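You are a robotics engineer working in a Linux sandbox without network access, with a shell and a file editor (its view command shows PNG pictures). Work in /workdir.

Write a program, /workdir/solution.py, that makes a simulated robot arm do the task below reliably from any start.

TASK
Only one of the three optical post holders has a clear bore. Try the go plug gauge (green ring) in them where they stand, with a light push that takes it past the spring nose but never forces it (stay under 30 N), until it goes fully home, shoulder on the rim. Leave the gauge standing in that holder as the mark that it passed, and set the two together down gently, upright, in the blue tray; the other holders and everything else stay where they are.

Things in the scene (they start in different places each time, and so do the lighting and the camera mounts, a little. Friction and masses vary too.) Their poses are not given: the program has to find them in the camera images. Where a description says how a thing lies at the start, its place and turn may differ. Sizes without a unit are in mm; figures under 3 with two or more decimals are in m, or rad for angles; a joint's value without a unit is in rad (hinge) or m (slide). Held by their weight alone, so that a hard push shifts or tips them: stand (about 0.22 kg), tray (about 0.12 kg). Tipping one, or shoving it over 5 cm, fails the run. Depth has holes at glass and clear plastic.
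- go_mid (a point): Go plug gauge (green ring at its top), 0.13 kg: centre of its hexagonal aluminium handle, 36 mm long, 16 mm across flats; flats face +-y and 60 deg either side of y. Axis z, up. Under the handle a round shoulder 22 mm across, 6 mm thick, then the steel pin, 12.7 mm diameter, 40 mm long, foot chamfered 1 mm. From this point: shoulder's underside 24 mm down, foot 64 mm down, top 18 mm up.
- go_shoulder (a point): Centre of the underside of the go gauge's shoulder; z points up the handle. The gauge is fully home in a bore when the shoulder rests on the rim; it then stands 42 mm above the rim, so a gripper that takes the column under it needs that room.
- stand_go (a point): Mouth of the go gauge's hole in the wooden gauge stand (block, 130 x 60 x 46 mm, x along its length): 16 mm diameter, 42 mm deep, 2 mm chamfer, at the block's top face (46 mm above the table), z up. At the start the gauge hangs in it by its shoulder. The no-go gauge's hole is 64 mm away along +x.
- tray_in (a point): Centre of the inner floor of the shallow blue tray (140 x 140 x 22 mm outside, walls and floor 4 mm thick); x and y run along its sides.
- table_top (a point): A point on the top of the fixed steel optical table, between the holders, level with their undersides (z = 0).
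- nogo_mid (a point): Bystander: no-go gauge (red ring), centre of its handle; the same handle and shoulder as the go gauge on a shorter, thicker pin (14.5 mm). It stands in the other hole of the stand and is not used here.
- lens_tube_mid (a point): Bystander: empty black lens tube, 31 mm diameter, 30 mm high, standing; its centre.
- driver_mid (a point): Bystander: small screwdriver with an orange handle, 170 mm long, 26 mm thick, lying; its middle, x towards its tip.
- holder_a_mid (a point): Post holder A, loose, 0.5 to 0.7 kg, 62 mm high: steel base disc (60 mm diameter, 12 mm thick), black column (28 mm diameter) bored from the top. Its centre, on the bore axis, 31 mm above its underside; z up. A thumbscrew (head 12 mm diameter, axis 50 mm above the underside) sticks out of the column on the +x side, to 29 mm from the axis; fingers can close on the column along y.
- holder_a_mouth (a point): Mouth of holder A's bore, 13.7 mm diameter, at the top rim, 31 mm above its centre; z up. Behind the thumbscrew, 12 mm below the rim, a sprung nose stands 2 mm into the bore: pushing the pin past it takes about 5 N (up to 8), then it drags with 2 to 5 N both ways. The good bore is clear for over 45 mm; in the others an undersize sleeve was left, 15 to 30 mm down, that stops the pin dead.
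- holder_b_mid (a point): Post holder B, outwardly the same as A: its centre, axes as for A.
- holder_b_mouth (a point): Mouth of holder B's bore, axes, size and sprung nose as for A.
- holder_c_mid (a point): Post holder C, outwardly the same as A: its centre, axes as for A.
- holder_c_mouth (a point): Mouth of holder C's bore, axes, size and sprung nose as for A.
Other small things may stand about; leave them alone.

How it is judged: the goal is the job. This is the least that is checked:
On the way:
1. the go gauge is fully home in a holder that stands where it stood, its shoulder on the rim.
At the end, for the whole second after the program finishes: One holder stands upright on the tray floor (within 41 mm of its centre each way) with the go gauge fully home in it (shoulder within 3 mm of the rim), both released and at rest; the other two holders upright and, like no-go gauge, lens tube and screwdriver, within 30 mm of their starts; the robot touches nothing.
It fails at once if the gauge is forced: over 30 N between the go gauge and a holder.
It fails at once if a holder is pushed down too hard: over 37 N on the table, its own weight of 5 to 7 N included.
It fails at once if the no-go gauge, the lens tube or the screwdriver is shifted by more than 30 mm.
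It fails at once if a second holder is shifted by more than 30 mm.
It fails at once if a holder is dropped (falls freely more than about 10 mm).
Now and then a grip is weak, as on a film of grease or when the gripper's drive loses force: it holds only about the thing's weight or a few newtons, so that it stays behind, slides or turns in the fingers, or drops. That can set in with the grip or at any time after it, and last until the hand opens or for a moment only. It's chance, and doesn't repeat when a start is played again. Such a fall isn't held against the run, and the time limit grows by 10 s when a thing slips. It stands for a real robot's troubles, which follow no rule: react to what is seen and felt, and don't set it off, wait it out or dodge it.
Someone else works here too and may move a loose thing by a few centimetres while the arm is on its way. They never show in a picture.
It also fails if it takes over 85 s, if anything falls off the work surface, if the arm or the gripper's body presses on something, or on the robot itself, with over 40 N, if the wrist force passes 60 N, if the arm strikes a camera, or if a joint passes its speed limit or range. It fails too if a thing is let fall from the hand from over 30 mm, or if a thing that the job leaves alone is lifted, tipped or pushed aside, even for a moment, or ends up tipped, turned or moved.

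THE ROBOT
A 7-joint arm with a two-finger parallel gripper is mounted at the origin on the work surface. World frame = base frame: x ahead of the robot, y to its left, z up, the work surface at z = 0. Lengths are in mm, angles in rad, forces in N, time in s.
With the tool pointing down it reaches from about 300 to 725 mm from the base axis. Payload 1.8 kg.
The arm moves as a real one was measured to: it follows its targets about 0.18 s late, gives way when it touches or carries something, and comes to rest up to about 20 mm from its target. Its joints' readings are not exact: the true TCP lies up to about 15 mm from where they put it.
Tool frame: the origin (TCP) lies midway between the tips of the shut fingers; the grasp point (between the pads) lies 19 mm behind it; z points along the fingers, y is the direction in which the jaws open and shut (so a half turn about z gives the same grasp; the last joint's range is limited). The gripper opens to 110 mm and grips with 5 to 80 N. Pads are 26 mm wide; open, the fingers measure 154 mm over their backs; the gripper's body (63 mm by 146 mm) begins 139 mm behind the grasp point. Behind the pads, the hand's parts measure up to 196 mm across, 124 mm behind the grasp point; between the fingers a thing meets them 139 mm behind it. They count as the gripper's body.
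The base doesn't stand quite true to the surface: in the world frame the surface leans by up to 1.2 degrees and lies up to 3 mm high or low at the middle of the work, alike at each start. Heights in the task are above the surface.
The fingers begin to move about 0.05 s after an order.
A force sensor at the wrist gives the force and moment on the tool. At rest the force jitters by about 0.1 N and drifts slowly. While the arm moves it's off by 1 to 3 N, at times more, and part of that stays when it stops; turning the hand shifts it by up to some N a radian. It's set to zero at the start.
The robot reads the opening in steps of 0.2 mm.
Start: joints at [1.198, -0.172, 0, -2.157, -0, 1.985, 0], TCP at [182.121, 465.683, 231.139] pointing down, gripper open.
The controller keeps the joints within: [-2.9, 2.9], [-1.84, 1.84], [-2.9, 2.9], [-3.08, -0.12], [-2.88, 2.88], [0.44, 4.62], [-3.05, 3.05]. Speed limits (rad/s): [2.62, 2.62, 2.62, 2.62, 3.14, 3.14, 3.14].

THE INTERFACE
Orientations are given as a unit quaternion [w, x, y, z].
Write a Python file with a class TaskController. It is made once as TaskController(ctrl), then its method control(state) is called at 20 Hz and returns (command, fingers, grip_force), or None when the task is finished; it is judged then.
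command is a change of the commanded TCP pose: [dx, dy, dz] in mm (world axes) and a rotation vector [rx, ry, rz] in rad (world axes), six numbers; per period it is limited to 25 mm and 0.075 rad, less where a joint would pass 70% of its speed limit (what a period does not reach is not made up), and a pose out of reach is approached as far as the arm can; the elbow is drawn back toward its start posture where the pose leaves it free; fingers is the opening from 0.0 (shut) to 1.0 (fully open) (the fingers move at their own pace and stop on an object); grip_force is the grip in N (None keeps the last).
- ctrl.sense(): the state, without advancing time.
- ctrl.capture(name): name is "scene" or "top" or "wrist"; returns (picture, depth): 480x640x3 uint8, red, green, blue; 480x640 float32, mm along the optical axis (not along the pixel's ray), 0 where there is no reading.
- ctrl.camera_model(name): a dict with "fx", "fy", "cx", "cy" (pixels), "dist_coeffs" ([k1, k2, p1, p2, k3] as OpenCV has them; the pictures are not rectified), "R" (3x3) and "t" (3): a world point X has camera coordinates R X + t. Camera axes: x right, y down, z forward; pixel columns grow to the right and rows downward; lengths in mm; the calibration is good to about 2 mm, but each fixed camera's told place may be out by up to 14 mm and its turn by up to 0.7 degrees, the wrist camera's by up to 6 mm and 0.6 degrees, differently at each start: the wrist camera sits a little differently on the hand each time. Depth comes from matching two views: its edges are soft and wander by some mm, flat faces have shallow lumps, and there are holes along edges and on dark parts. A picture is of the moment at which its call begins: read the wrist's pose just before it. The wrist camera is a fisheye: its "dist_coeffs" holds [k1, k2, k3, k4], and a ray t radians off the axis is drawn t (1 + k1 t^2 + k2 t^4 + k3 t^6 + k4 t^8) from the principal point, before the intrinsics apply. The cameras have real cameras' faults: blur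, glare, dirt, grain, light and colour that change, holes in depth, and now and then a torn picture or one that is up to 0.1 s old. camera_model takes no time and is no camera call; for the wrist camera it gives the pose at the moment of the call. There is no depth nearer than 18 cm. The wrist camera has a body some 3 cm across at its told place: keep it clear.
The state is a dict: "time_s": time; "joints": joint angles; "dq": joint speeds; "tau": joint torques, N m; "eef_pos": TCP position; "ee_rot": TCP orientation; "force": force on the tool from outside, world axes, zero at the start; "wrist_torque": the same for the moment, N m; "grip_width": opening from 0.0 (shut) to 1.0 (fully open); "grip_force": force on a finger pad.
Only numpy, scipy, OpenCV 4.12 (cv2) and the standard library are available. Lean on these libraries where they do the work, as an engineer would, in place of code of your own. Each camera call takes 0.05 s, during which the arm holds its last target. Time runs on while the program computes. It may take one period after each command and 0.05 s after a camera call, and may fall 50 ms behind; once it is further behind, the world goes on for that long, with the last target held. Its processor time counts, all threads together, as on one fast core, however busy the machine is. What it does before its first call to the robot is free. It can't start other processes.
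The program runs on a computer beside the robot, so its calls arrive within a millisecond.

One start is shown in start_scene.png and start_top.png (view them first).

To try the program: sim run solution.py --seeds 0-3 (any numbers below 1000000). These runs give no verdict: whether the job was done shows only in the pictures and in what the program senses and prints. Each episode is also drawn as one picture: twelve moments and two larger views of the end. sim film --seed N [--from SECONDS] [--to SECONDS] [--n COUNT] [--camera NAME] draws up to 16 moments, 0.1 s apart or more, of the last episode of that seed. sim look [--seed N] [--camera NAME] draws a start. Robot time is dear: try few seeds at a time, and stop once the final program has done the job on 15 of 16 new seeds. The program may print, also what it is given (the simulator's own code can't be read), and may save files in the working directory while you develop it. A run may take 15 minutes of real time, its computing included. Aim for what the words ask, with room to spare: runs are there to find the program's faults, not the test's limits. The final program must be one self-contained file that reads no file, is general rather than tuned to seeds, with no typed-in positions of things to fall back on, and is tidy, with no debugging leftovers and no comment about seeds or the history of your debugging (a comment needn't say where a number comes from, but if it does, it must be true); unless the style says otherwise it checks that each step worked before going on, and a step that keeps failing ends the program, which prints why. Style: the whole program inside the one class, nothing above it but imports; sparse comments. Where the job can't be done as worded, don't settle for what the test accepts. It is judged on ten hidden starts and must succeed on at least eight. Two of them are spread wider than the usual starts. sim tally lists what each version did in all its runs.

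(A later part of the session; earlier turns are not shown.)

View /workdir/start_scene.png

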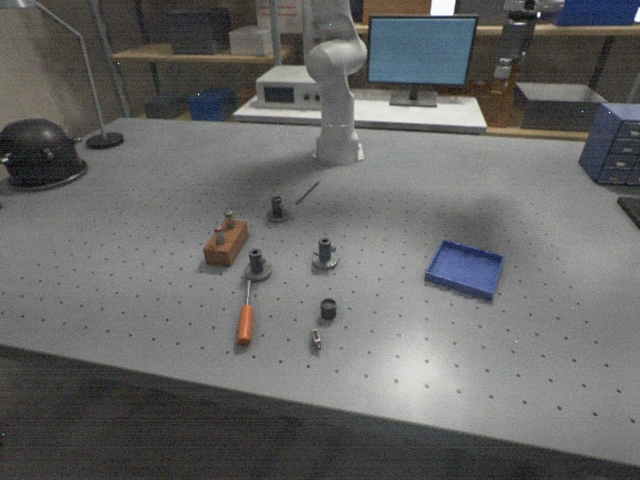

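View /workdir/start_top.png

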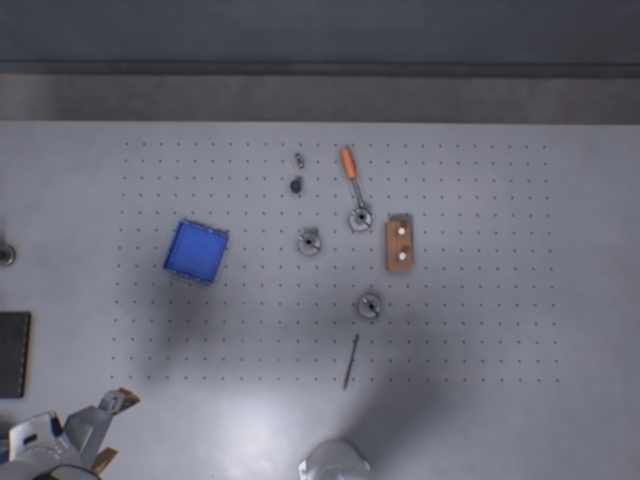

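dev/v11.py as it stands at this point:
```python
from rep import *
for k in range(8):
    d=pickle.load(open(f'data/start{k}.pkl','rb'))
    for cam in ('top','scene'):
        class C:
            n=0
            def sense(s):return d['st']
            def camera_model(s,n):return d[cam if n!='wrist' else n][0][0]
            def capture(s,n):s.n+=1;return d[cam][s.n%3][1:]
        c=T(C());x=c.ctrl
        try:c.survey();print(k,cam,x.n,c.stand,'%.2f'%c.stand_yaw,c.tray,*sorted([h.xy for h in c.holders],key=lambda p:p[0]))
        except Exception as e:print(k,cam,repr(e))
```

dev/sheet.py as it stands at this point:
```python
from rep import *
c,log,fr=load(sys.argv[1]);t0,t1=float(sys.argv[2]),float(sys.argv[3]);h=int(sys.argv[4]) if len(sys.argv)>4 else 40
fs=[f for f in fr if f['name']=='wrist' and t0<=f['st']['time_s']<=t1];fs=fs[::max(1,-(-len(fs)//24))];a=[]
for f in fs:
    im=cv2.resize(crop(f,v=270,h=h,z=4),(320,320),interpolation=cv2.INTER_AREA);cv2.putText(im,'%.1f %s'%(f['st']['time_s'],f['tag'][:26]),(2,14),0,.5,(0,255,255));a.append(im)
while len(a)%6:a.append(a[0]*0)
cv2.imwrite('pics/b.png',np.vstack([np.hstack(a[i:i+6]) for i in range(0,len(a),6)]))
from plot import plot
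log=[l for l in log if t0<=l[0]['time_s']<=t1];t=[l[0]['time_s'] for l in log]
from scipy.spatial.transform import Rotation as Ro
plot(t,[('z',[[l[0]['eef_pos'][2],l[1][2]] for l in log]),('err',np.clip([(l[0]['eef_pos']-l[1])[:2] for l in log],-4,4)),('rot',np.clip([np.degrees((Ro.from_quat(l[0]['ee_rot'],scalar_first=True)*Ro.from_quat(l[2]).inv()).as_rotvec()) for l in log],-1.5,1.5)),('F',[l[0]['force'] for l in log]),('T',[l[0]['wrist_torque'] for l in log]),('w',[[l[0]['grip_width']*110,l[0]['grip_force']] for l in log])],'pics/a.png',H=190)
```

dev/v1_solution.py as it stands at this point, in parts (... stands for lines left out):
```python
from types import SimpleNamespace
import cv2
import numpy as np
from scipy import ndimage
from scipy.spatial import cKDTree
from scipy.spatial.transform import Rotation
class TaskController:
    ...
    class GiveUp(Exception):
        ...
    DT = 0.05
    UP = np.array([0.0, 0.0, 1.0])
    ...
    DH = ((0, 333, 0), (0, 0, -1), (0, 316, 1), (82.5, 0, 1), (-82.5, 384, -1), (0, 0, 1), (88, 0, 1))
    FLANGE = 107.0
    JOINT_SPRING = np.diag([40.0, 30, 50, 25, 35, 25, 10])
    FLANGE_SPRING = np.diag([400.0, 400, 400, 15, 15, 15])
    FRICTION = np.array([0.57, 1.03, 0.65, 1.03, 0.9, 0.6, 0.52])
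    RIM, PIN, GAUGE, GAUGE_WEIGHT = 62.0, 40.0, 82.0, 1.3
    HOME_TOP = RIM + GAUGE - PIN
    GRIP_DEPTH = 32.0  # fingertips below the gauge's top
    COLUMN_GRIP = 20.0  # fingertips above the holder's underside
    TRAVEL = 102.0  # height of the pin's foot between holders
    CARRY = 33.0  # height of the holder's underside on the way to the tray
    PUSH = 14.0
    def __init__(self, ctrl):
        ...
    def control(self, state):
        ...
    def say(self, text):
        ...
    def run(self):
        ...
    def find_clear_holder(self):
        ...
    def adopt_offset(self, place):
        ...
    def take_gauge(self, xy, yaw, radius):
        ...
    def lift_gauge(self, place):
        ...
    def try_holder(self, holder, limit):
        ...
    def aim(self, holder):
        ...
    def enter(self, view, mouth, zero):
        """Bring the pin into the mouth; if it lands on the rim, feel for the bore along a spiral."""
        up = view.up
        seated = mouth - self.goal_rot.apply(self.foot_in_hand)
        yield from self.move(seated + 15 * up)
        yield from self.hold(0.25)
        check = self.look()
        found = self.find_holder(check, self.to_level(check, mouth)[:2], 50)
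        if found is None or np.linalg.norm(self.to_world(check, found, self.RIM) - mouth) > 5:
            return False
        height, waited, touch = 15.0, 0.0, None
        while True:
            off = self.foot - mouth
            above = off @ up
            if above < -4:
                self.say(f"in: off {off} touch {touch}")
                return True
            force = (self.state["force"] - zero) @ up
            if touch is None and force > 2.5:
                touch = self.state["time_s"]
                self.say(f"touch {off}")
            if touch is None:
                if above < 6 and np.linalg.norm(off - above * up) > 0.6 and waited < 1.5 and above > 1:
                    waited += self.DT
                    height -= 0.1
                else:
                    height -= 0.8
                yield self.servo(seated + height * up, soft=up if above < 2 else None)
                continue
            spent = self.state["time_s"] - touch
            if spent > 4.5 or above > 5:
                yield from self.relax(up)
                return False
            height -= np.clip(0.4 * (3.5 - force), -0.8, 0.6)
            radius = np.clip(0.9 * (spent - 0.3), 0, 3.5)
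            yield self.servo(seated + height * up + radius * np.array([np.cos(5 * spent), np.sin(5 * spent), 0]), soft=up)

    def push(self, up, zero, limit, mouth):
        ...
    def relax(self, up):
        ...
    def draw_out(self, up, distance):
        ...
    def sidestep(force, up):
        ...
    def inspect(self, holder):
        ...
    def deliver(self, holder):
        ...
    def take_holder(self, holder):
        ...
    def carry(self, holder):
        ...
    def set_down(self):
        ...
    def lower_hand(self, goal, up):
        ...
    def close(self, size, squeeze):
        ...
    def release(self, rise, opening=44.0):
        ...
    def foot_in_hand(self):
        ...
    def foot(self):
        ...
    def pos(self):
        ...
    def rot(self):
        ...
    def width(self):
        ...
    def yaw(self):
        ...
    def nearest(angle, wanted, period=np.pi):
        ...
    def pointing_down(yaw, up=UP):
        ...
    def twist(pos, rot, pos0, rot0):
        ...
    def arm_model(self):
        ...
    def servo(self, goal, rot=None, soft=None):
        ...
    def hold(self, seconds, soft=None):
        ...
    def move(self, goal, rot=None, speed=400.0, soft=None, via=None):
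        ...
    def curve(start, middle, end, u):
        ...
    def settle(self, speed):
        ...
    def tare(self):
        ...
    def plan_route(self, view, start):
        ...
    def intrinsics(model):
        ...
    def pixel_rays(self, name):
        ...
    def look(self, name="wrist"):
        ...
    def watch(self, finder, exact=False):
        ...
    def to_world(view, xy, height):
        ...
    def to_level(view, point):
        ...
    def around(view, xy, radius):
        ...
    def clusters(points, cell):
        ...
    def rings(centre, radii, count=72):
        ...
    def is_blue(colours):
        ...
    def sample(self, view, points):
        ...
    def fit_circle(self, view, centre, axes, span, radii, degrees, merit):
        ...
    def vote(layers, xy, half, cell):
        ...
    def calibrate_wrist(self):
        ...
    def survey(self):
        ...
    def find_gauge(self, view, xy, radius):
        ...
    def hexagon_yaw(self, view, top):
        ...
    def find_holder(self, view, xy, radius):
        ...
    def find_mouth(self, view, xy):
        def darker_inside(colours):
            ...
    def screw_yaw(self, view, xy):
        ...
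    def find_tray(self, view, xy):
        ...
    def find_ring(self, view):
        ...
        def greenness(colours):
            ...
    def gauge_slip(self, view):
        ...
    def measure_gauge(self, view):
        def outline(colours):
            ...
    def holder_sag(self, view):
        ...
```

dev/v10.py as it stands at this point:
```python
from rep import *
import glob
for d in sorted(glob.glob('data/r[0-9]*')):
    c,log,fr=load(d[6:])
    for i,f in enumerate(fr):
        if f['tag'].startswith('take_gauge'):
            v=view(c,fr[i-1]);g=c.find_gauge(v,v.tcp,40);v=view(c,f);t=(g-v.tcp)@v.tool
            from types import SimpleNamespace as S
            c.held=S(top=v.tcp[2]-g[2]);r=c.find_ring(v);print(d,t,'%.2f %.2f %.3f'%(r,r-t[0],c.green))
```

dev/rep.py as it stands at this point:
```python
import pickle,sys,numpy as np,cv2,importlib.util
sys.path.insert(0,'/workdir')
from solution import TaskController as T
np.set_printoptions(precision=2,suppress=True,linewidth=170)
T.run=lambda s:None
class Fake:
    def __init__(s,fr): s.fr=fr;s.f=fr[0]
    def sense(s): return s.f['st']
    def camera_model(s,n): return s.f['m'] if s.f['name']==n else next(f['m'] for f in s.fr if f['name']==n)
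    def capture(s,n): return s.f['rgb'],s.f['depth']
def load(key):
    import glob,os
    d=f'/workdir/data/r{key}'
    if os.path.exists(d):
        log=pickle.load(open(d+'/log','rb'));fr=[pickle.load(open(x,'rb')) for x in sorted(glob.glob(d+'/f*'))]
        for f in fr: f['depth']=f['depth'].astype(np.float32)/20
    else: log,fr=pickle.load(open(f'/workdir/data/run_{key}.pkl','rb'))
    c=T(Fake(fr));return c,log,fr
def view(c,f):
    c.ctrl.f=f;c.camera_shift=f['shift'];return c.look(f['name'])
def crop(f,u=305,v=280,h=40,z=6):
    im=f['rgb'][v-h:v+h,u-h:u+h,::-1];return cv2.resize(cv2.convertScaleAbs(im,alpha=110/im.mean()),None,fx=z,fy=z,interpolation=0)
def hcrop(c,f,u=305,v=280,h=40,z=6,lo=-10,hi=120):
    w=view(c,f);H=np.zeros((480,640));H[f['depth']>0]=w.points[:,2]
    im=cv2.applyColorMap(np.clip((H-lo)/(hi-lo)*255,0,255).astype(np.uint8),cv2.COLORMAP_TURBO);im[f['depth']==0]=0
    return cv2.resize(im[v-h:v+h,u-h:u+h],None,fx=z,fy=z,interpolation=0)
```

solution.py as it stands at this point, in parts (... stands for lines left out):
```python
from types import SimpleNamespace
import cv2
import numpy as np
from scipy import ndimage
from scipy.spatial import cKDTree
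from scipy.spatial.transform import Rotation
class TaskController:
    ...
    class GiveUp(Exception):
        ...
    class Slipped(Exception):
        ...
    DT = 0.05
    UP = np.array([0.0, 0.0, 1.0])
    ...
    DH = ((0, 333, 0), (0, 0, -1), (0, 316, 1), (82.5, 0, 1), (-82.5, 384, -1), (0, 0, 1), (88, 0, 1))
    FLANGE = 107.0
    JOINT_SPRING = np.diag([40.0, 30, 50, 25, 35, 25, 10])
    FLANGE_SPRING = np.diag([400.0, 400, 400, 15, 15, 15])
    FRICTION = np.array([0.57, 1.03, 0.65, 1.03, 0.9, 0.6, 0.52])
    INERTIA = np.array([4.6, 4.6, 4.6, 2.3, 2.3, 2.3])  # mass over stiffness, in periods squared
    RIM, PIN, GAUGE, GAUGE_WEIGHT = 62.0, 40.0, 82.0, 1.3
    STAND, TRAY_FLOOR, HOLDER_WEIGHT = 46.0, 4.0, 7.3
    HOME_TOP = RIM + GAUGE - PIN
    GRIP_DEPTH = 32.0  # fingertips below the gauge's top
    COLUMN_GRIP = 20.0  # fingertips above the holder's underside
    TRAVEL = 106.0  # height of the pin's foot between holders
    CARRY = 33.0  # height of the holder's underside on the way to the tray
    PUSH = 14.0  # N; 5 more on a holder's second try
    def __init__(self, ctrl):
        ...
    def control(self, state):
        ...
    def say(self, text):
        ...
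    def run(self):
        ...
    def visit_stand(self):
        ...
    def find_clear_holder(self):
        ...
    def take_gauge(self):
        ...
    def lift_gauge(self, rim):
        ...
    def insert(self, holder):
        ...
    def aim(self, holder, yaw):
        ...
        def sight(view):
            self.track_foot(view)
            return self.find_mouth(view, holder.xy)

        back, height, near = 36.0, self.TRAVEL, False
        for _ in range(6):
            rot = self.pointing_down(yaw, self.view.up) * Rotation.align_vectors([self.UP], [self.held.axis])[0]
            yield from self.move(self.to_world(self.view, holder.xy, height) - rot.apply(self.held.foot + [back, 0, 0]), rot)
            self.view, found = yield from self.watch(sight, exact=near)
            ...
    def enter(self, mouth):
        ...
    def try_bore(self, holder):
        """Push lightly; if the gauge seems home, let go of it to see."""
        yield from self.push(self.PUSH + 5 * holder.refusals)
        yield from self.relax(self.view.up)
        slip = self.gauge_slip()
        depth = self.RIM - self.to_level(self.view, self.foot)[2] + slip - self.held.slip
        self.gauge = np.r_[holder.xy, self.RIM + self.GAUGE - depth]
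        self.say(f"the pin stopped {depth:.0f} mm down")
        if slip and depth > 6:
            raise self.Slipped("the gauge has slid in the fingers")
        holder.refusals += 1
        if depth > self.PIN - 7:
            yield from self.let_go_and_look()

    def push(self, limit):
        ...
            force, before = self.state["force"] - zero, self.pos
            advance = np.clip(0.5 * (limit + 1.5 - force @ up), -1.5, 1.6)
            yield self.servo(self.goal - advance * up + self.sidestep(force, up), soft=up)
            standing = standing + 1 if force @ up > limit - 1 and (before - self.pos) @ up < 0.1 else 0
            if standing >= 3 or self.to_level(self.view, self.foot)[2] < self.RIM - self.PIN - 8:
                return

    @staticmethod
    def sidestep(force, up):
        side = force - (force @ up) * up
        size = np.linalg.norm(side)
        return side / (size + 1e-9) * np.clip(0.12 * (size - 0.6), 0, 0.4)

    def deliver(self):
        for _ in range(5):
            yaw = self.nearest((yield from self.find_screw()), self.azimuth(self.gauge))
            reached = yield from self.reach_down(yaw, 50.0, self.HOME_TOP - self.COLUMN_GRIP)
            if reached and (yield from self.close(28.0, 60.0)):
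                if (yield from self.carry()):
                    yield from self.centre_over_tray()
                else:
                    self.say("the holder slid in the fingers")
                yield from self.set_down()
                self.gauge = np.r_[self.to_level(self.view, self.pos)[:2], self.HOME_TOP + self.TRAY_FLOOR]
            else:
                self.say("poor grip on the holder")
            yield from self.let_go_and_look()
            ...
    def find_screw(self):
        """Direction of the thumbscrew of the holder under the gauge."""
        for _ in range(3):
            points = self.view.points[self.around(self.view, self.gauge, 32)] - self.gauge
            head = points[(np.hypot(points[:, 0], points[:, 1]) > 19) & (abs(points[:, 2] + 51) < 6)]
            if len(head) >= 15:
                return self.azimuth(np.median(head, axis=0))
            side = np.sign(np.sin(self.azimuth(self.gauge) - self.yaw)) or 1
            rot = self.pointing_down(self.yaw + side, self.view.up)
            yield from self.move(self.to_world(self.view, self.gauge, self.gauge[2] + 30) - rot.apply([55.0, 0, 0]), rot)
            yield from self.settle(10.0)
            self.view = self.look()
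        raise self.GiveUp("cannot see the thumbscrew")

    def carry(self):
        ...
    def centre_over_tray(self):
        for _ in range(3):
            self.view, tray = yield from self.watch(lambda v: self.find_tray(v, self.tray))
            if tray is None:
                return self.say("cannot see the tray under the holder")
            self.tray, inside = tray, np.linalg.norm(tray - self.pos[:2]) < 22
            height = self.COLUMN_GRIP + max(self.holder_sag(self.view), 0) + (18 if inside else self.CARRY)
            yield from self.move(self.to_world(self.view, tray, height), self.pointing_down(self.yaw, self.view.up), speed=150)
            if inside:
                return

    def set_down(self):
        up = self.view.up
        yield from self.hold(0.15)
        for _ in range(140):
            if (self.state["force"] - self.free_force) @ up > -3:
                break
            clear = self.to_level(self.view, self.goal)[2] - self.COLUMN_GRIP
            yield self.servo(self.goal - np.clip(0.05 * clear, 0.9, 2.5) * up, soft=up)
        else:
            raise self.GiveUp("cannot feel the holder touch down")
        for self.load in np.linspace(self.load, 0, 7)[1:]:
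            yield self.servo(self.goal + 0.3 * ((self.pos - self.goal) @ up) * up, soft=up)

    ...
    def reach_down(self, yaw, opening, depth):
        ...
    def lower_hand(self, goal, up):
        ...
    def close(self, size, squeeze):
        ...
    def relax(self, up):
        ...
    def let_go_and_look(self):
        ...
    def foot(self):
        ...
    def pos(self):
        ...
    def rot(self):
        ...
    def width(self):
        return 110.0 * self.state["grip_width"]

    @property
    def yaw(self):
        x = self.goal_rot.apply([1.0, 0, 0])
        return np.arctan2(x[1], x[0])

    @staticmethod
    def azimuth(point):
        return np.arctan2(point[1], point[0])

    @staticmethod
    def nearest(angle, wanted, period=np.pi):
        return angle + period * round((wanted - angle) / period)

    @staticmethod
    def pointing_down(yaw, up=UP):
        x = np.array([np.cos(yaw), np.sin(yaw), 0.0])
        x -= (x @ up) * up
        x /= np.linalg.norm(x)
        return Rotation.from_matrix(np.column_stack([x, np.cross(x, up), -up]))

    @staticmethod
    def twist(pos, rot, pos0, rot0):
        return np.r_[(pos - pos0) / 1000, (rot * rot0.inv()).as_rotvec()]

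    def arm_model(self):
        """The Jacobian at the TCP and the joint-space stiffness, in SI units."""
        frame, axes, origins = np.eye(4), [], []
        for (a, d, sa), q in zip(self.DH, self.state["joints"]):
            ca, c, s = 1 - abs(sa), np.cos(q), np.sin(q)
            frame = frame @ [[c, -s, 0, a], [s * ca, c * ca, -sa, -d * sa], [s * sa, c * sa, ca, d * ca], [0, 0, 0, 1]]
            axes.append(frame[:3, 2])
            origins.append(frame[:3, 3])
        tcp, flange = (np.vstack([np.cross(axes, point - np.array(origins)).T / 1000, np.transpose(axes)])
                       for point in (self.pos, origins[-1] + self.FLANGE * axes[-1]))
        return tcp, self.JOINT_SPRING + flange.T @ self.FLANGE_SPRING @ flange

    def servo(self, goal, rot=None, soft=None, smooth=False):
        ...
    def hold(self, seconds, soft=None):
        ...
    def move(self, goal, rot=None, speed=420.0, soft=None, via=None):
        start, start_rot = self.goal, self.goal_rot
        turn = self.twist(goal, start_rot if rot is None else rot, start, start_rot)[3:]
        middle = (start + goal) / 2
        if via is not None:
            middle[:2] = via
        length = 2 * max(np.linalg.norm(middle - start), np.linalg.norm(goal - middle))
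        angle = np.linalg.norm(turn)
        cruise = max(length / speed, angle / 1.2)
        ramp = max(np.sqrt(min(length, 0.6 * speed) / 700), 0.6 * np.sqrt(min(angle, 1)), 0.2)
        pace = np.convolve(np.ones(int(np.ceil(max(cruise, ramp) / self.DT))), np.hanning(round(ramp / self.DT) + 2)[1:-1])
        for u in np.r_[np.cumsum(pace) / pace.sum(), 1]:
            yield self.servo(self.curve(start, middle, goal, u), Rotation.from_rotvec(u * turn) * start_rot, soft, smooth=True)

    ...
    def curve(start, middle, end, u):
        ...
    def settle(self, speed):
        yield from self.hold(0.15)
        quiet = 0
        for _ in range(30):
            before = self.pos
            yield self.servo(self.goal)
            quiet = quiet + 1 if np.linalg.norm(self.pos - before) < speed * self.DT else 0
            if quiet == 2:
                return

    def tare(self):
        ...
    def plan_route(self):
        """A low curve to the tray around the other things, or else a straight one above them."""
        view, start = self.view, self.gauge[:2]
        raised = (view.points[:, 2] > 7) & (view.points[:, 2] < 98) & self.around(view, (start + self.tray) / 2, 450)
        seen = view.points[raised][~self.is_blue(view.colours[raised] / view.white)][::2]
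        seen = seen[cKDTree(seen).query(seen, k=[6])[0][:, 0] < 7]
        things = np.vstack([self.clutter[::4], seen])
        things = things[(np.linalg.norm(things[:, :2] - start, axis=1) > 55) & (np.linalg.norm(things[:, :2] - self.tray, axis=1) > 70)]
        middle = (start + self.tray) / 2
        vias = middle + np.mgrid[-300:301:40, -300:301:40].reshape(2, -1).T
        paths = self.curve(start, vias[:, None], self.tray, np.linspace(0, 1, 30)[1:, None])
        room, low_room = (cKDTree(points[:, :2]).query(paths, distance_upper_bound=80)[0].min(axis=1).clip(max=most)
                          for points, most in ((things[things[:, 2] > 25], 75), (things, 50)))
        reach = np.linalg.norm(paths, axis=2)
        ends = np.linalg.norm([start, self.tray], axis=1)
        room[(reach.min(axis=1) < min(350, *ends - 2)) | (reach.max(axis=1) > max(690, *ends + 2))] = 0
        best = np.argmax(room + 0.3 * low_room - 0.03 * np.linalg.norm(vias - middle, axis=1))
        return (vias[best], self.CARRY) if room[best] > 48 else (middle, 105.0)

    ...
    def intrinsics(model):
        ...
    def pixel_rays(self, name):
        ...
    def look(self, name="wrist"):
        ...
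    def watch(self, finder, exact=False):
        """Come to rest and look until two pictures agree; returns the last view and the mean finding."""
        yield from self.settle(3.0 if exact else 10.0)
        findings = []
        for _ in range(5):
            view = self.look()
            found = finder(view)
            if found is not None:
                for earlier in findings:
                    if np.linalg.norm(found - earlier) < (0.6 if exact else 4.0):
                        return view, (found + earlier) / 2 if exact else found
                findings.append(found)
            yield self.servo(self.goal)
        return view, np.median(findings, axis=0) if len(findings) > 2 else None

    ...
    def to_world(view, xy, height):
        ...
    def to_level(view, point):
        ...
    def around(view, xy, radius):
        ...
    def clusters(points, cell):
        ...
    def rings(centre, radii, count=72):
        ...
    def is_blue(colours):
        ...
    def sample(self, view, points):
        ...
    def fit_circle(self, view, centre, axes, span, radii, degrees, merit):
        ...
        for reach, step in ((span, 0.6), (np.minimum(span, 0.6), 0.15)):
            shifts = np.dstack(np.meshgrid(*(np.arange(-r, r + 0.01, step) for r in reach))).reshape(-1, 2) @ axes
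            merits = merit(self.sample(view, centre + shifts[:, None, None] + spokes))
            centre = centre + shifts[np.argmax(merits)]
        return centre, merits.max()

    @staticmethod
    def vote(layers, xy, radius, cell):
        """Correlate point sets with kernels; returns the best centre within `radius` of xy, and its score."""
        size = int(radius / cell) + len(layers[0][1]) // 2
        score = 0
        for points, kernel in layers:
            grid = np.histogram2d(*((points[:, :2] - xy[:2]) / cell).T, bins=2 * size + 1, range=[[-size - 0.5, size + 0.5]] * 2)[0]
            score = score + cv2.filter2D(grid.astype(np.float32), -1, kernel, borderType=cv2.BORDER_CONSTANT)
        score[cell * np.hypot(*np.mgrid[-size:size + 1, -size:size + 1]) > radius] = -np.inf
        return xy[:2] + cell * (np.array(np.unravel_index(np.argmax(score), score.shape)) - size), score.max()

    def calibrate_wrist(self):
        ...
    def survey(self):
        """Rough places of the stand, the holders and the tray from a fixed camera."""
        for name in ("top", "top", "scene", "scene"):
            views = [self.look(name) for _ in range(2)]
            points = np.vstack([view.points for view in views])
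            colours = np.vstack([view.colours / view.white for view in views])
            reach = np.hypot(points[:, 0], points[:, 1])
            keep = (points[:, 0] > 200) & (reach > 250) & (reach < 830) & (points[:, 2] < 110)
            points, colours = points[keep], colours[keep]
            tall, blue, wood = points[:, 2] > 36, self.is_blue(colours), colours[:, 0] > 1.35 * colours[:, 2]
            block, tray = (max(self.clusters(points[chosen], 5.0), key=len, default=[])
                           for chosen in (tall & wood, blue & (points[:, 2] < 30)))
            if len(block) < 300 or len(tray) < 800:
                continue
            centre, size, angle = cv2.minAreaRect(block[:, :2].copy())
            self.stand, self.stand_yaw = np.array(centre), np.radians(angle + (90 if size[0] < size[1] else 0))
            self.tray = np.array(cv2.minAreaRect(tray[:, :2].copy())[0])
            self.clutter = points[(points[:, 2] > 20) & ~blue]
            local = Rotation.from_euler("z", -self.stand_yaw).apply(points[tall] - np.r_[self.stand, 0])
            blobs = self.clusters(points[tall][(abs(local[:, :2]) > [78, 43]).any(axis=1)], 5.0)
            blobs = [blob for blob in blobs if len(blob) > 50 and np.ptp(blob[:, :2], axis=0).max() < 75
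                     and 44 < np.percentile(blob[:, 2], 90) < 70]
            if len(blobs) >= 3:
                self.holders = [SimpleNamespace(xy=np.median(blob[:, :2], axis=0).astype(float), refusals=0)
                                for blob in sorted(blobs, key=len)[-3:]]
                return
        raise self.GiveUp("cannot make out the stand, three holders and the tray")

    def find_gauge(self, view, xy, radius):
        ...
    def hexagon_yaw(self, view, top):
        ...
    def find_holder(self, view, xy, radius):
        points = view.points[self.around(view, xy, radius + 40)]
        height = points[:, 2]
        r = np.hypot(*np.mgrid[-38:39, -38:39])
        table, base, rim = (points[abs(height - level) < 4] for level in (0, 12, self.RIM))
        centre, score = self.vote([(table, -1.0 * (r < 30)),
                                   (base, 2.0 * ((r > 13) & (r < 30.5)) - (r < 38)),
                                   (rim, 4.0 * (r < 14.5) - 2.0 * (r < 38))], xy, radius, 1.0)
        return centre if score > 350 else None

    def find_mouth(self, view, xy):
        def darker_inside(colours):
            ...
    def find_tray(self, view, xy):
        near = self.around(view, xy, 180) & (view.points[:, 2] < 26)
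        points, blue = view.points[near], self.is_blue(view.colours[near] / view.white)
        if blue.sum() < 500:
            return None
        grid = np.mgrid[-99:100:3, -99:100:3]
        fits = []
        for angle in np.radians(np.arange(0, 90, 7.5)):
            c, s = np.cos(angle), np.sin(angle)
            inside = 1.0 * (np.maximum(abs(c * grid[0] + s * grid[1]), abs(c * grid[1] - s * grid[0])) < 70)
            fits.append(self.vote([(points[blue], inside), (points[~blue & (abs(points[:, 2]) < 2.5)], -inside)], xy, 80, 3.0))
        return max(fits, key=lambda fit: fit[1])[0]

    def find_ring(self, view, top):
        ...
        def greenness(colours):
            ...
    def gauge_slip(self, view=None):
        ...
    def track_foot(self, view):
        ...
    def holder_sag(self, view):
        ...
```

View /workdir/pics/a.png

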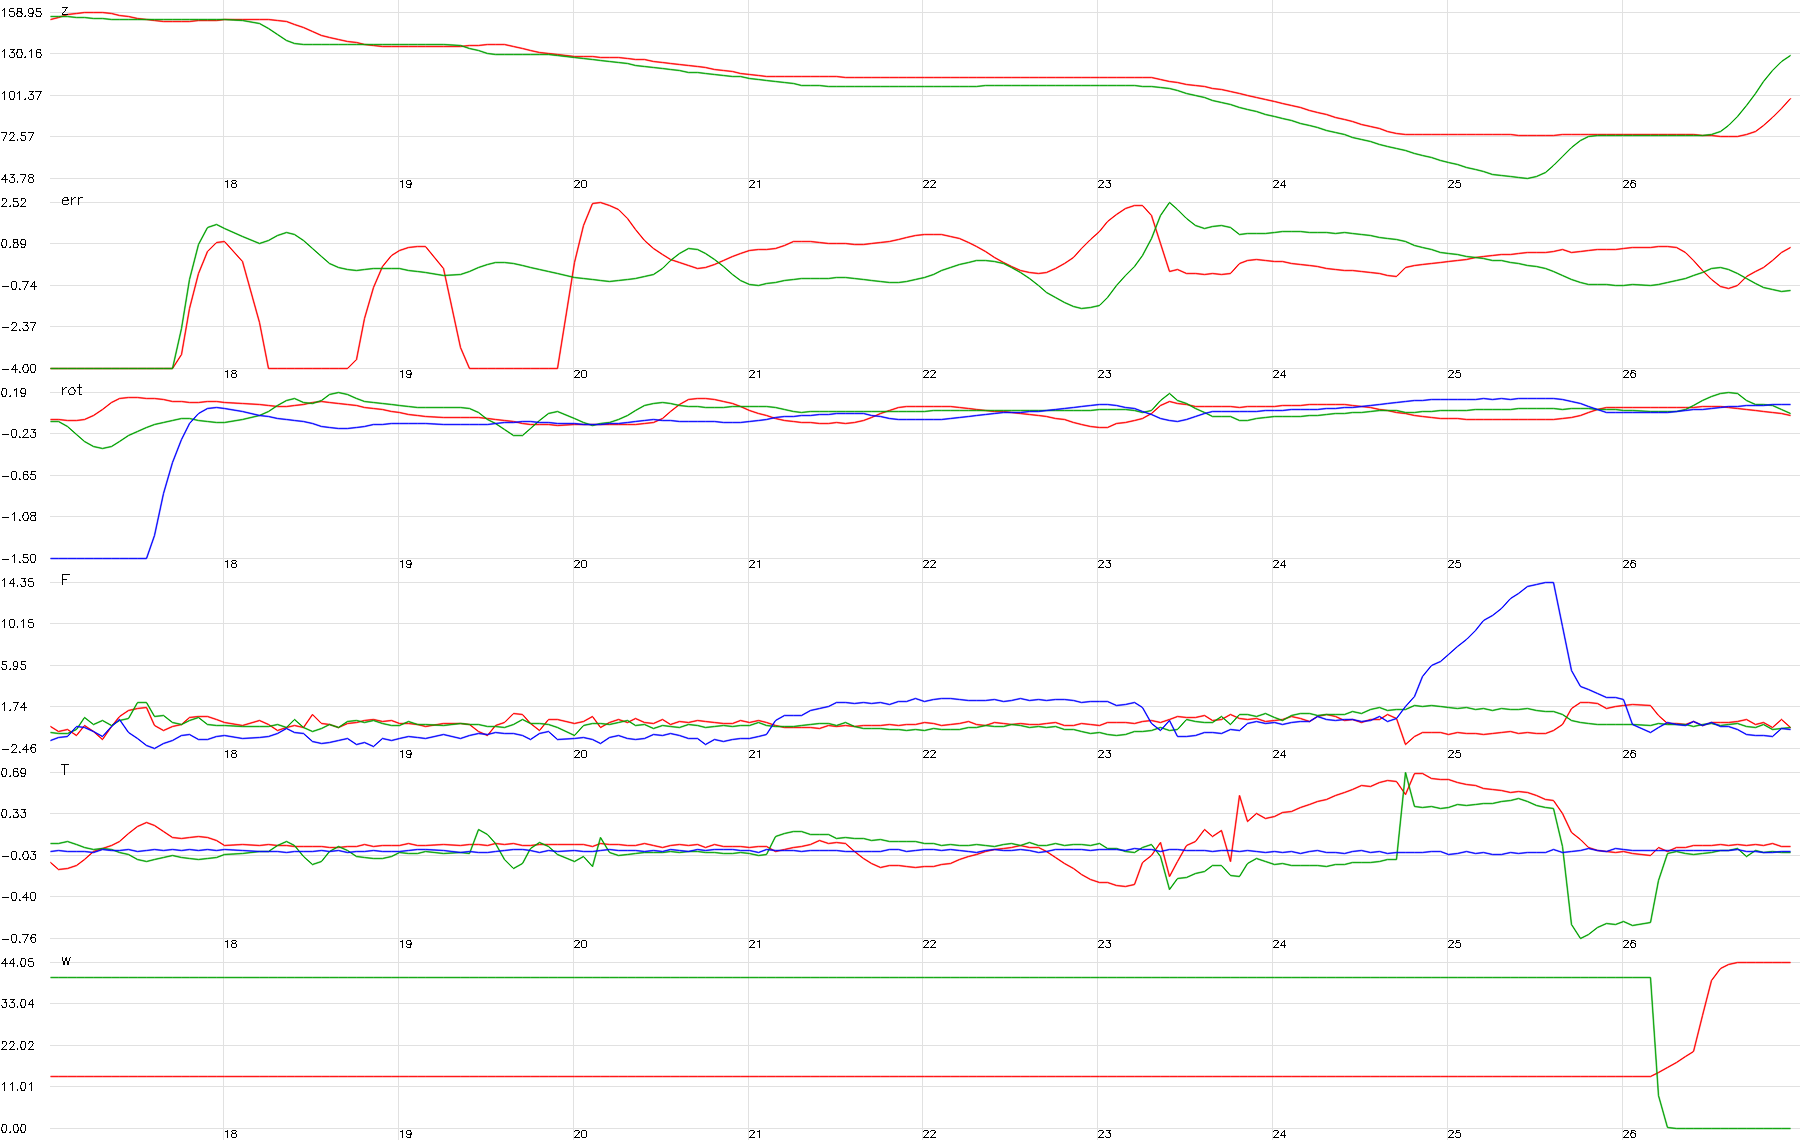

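```bash
cd /workdir; sed -i "s/next(f\['m'\] for f in s.fr if f\['name'\]==n)/next((f['m'] for f in s.fr if f['name']==n),s.fr[0]['m'])/" dev/rep.py; python3 - <<'E'
s=open('solution.py').read()
def rep(a,b):
    global s
    assert s.count(a)==1,(s.count(a),a)
    s=s.replace(a,b)
def block(a,b,new):
    global s
    i=s.index(a);j=s.index(b,i);s=s[:i]+new+s[j:]
block("            blobs = self.clusters(points[tall][","        raise self.GiveUp(\"cannot make out the stand",'''            columns = points[tall][(abs(local[:, :2]) > [78, 43]).any(axis=1) & (abs(local[:, 2] - 56) < 14)]
            self.holders = [SimpleNamespace(xy=xy, refusals=0) for xy in self.densest(columns[:, :2], 3)]
            if len(self.holders) == 3:
                return
''')
rep('''    @staticmethod
    def rings(''','''    @staticmethod
    def densest(points, count):
        """Centres of up to `count` well separated, column-sized heaps of points."""
        centres = []
        while len(centres) < count and len(points):
            heap = max(cKDTree(points).query_ball_point(points, 16), key=len)
            if len(heap) < 35:
                break
            centres.append(points[heap].mean(axis=0).astype(float))
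            points = points[np.linalg.norm(points - centres[-1], axis=1) > 45]
        return centres

    @staticmethod
    def rings(''')
rep('''        score[cell * np.hypot(*np.mgrid[-size:size + 1, -size:size + 1]) > radius] = -np.inf
        return xy[:2] + cell * (np.array(np.unravel_index(np.argmax(score), score.shape)) - size), score.max()''','''        distance = cell * np.hypot(*np.mgrid[-size:size + 1, -size:size + 1])
        peak = np.unravel_index(np.argmax(np.where(distance > radius, -np.inf, score - toll * distance)), score.shape)
        return xy[:2] + cell * (np.array(peak) - size), score[peak]''')
rep("def vote(layers, xy, radius, cell):","def vote(layers, xy, radius, cell, toll=0.0):")
rep("xy, radius, 1.0)","xy, radius, 1.0, toll=8.0)")
rep("""            grid = np.histogram2d(*((points[:, :2] - xy[:2]) / cell).T, bins=2 * size + 1, range=[[-size - 0.5, size + 0.5]] * 2)[0]""","""            grid = np.histogram2d(*((points[:, :2] - xy[:2]) / cell).T, bins=np.arange(-size - 0.5, size + 1))[0]""")
block("        things = things[(np.linalg.norm","        reach = np.linalg.norm(paths",'''        for centre, radius in ((start, 50), (self.tray, 70)):
            things = things[np.linalg.norm(things[:, :2] - centre, axis=1) > radius]
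        middle = (start + self.tray) / 2
        vias = middle + np.mgrid[-300:301:40, -300:301:40].reshape(2, -1).T
        paths = self.curve(start, vias[:, None], self.tray, np.linspace(0, 1, 30)[1:, None])
        grace = np.maximum(15 - 0.3 * np.linalg.norm(paths - start, axis=2), 0)  # neighbours may stand close
        room, low_room = ((cKDTree(points[:, :2]).query(paths)[0] + grace).min(axis=1).clip(max=most)
                          for points, most in ((things[things[:, 2] > 25], 75), (things, 50)))
''')
rep("room[best] > 48","room[best] > 55")
rep('''        yield from self.hold(0.15)
        for _ in range(140):
            if (self.state["force"] - self.free_force) @ up > -3:''','''        yield from self.hold(0.25)
        zero = yield from self.tare()
        for _ in range(140):
            if (self.state["force"] - zero) @ up > 3.5:''')
rep("if depth > self.PIN - 7:","if abs(depth - self.PIN) < 7:")
rep("returns the last view and the mean finding.","returns the last view and the finding, or None.")
rep("""            yield from self.move(self.to_world(self.view, holder.xy, height) - rot.apply(self.held.foot + [back, 0, 0]), rot)
""","""            hover = self.to_world(self.view, holder.xy, height) - rot.apply(self.held.foot + [back, 0, 0])
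            yield from self.move(hover, rot)
""")
rep("""            yield from self.move(self.to_world(self.view, self.gauge, self.gauge[2] + 30) - rot.apply([55.0, 0, 0]), rot)
""","""            above = self.to_world(self.view, self.gauge, self.gauge[2] + 30)
            yield from self.move(above - rot.apply([55.0, 0, 0]), rot)
""")
rep("""            yield from self.move(self.to_world(self.view, tray, height), self.pointing_down(self.yaw, self.view.up), speed=150)
""","""            rot = self.pointing_down(self.yaw, self.view.up)
            yield from self.move(self.to_world(self.view, tray, height), rot, speed=150)
""")
rep("""        pace = np.convolve(np.ones(int(np.ceil(max(cruise, ramp) / self.DT))), np.hanning(round(ramp / self.DT) + 2)[1:-1])
""","""        steady = np.ones(int(np.ceil(max(cruise, ramp) / self.DT)))
        pace = np.convolve(steady, np.hanning(round(ramp / self.DT) + 2)[1:-1])
""")
rep("""            yield self.servo(self.curve(start, middle, goal, u), Rotation.from_rotvec(u * turn) * start_rot, soft, smooth=True)
""","""            turned = Rotation.from_rotvec(u * turn) * start_rot
            yield self.servo(self.curve(start, middle, goal, u), turned, soft, smooth=True)
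""")
rep("""            fits.append(self.vote([(points[blue], inside), (points[~blue & (abs(points[:, 2]) < 2.5)], -inside)], xy, 80, 3.0))
""","""            fits.append(self.vote([(points[blue], inside), (table, -inside)], xy, 80, 3.0))
""")
rep("        fits = []\n","        table, fits = points[~blue & (abs(points[:, 2]) < 2.5)], []\n")
rep("""            frame = frame @ [[c, -s, 0, a], [s * ca, c * ca, -sa, -d * sa], [s * sa, c * sa, ca, d * ca], [0, 0, 0, 1]]
""","""            frame = frame @ [[c, -s, 0, a], [s * ca, c * ca, -sa, -d * sa],
                             [s * sa, c * sa, ca, d * ca], [0, 0, 0, 1]]
""")
rep("""        things = np.vstack([self.clutter[::4], seen])
""","""        things = np.vstack([self.clutter[::4], seen[::3]])
""")
open('solution.py','w').write(s)
E
python3 dev/v11.py | cut -c1-150; awk 'length>120' solution.py
cat > dev/v12.py <<'E'
from rep import *
import glob,time
for d in sorted(glob.glob('data/r[0-9]*')):
    c,log,fr=load(d[6:]);c.ctrl.f=fr[0];c.survey();H=[h.xy for h in c.holders]
    sp=min(np.linalg.norm(H[i]-H[j]) for i in range(3) for j in range(i))
    v=view(c,[f for f in fr if 'visit' in f['tag']][-1]);top=c.find_gauge(v,c.stand,125)
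    p=v.points[c.around(v,top,110)];b=max(c.clusters(p[abs(p[:,2]-46)<3],4.),key=len);off=np.array(cv2.minAreaRect(b[:,:2].copy())[0])-c.stand;c.clutter[:,:2]+=off;c.tray+=off
    f=[f for f in fr if 'reach_down<deliver' in f['tag']][1];c.view=v=view(c,f);c.gauge=c.find_gauge(v,v.tcp,55);t=time.time();r=c.plan_route()
    print(d,'spacing %.0f'%sp,c.gauge,c.tray,r,'%.3f'%(time.time()-t))
E
python3 dev/v12.py;  python3 dev/sheet.py 1714 22 45
```

View /workdir/pics/a.png

```text
0 top 2 [606.49 405.78] 2.90 [ 429.18 -425.08] [445.92  48.31] [556.99 112.56] [678.82 128.17]
0 scene 2 [620.44 382.48] 2.91 [ 442.57 -447.09] [469.85  29.99] [583.58  92.24] [700.44 108.01]
1 top 2 [540.08 232.69] 2.65 [ 416.93 -384.83] [ 489.62 -227.98] [ 610.97 -153.61] [647.1   47.93]
1 scene 2 [540.44 242.41] 2.58 [ 410.07 -371.65] [ 502.56 -215.4 ] [ 619.37 -137.42] [655.31  59.01]
2 top 2 [ 509.86 -379.8 ] 3.11 [530.74 409.73] [391.64 220.91] [463.45  32.44] [ 525.45 -111.19]
2 scene 2 [ 494.59 -368.36] 3.08 [504.52 417.19] [384.97 225.75] [455.39  39.59] [516.53 -98.92]
3 top 2 [ 584.79 -376.61] 3.02 [450.51 242.25] [439.22  31.28] [547.   122.81] [ 676.15 -113.  ]
3 scene 2 [ 565.05 -382.12] 3.03 [419.39 241.56] [427.38  30.89] [538.67 119.94] [ 671.51 -116.11]
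4 top 2 [ 647.95 -329.66] 0.37 [483.91 410.17] [483.74 -30.09] [570.46 223.1 ] [632.29  99.39]
4 scene 2 [ 654.84 -334.08] 0.37 [468.54 396.09] [490.89 -39.1 ] [577.51 215.83] [640.    92.61]
5 top 2 [ 543.74 -306.38] 2.83 [476.49 293.34] [507.03 119.81] [509.65 -97.3 ] [655.46  -8.33]
5 scene 2 [ 555.4  -312.47] 2.87 [472.49 286.6 ] [520.52 110.41] [ 524.83 -100.18] [670.88 -14.21]
6 top 2 [474.3  303.02] 2.99 [ 574.22 -294.25] [502.86 170.68] [508.83 -21.74] [617.34 126.75]
6 scene 2 [490.74 321.43] 2.89 [ 579.9  -290.82] [517.31 172.3 ] [525.32 -21.87] [634.32 130.85]
7 top 2 [614.46 324.04] 0.38 [ 519.58 -368.45] [453.75 244.91] [478.79   0.91] [608.45 -35.67]
7 scene 2 [605.34 335.62] 0.39 [ 494.41 -357.16] [450.95 255.71] [473.38  19.4 ] [602.61 -22.66]
data/r1578 spacing 157 [462.13  19.84 103.55] [519.09 393.4 ] (array([470.61, 186.62]), 33.0) 0.019
data/r1613 spacing 135 [480.8   -2.46 103.96] [ 532.76 -373.9 ] (array([ 486.78, -208.18]), 33.0) 0.019
data/r1714 spacing 93 [ 427.22 -210.57  103.37] [477.52 203.11] (array([272.37, -23.73]), 33.0) 0.021
data/r1728 spacing 150 [555.98  11.56 103.87] [437.5  392.65] (array([436.74, 182.11]), 33.0) 0.018
data/r2562 spacing 125 [518.97 -34.55 104.18] [ 592.55 -292.99] (array([ 535.76, -183.77]), 33.0) 0.017
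data/r2952 spacing 143 [690.52 -52.08 103.33] [620.33 199.75] (array([595.43,  53.83]), 33.0) 0.020
data/r4147 spacing 178 [442.2   43.77 103.7 ] [421.67 373.86] (array([291.93, 188.82]), 33.0) 0.020
data/r5120 spacing 145 [653.18  43.06 103.63] [ 429.28 -381.4 ] (array([ 321.23, -149.17]), 33.0) 0.021
data/r5630 spacing 123 [559.19  81.39 103.47] [ 454.32 -341.76] (array([ 246.75, -110.18]), 33.0) 0.026
data/r5825 spacing 147 [567.44  43.76 102.94] [582.74 224.65] (array([555.09, 114.21]), 33.0) 0.040
data/r7528 spacing 122 [570.34  83.47 103.41] [ 455.41 -452.42] (array([ 572.88, -204.48]), 33.0) 0.016
data/r8029 spacing 173 [665.05 -23.2  103.22] [480.79 279.82] (array([632.92, 188.31]), 33.0) 0.030
data/r8089 spacing 143 [648.79 -73.81 104.42] [585.35 262.4 ] (array([597.07, 154.29]), 33.0) 0.030
data/r8148 spacing 137 [649.12  83.35 103.98] [491.81 390.08] (array([430.47,  96.72]), 33.0) 0.016
```

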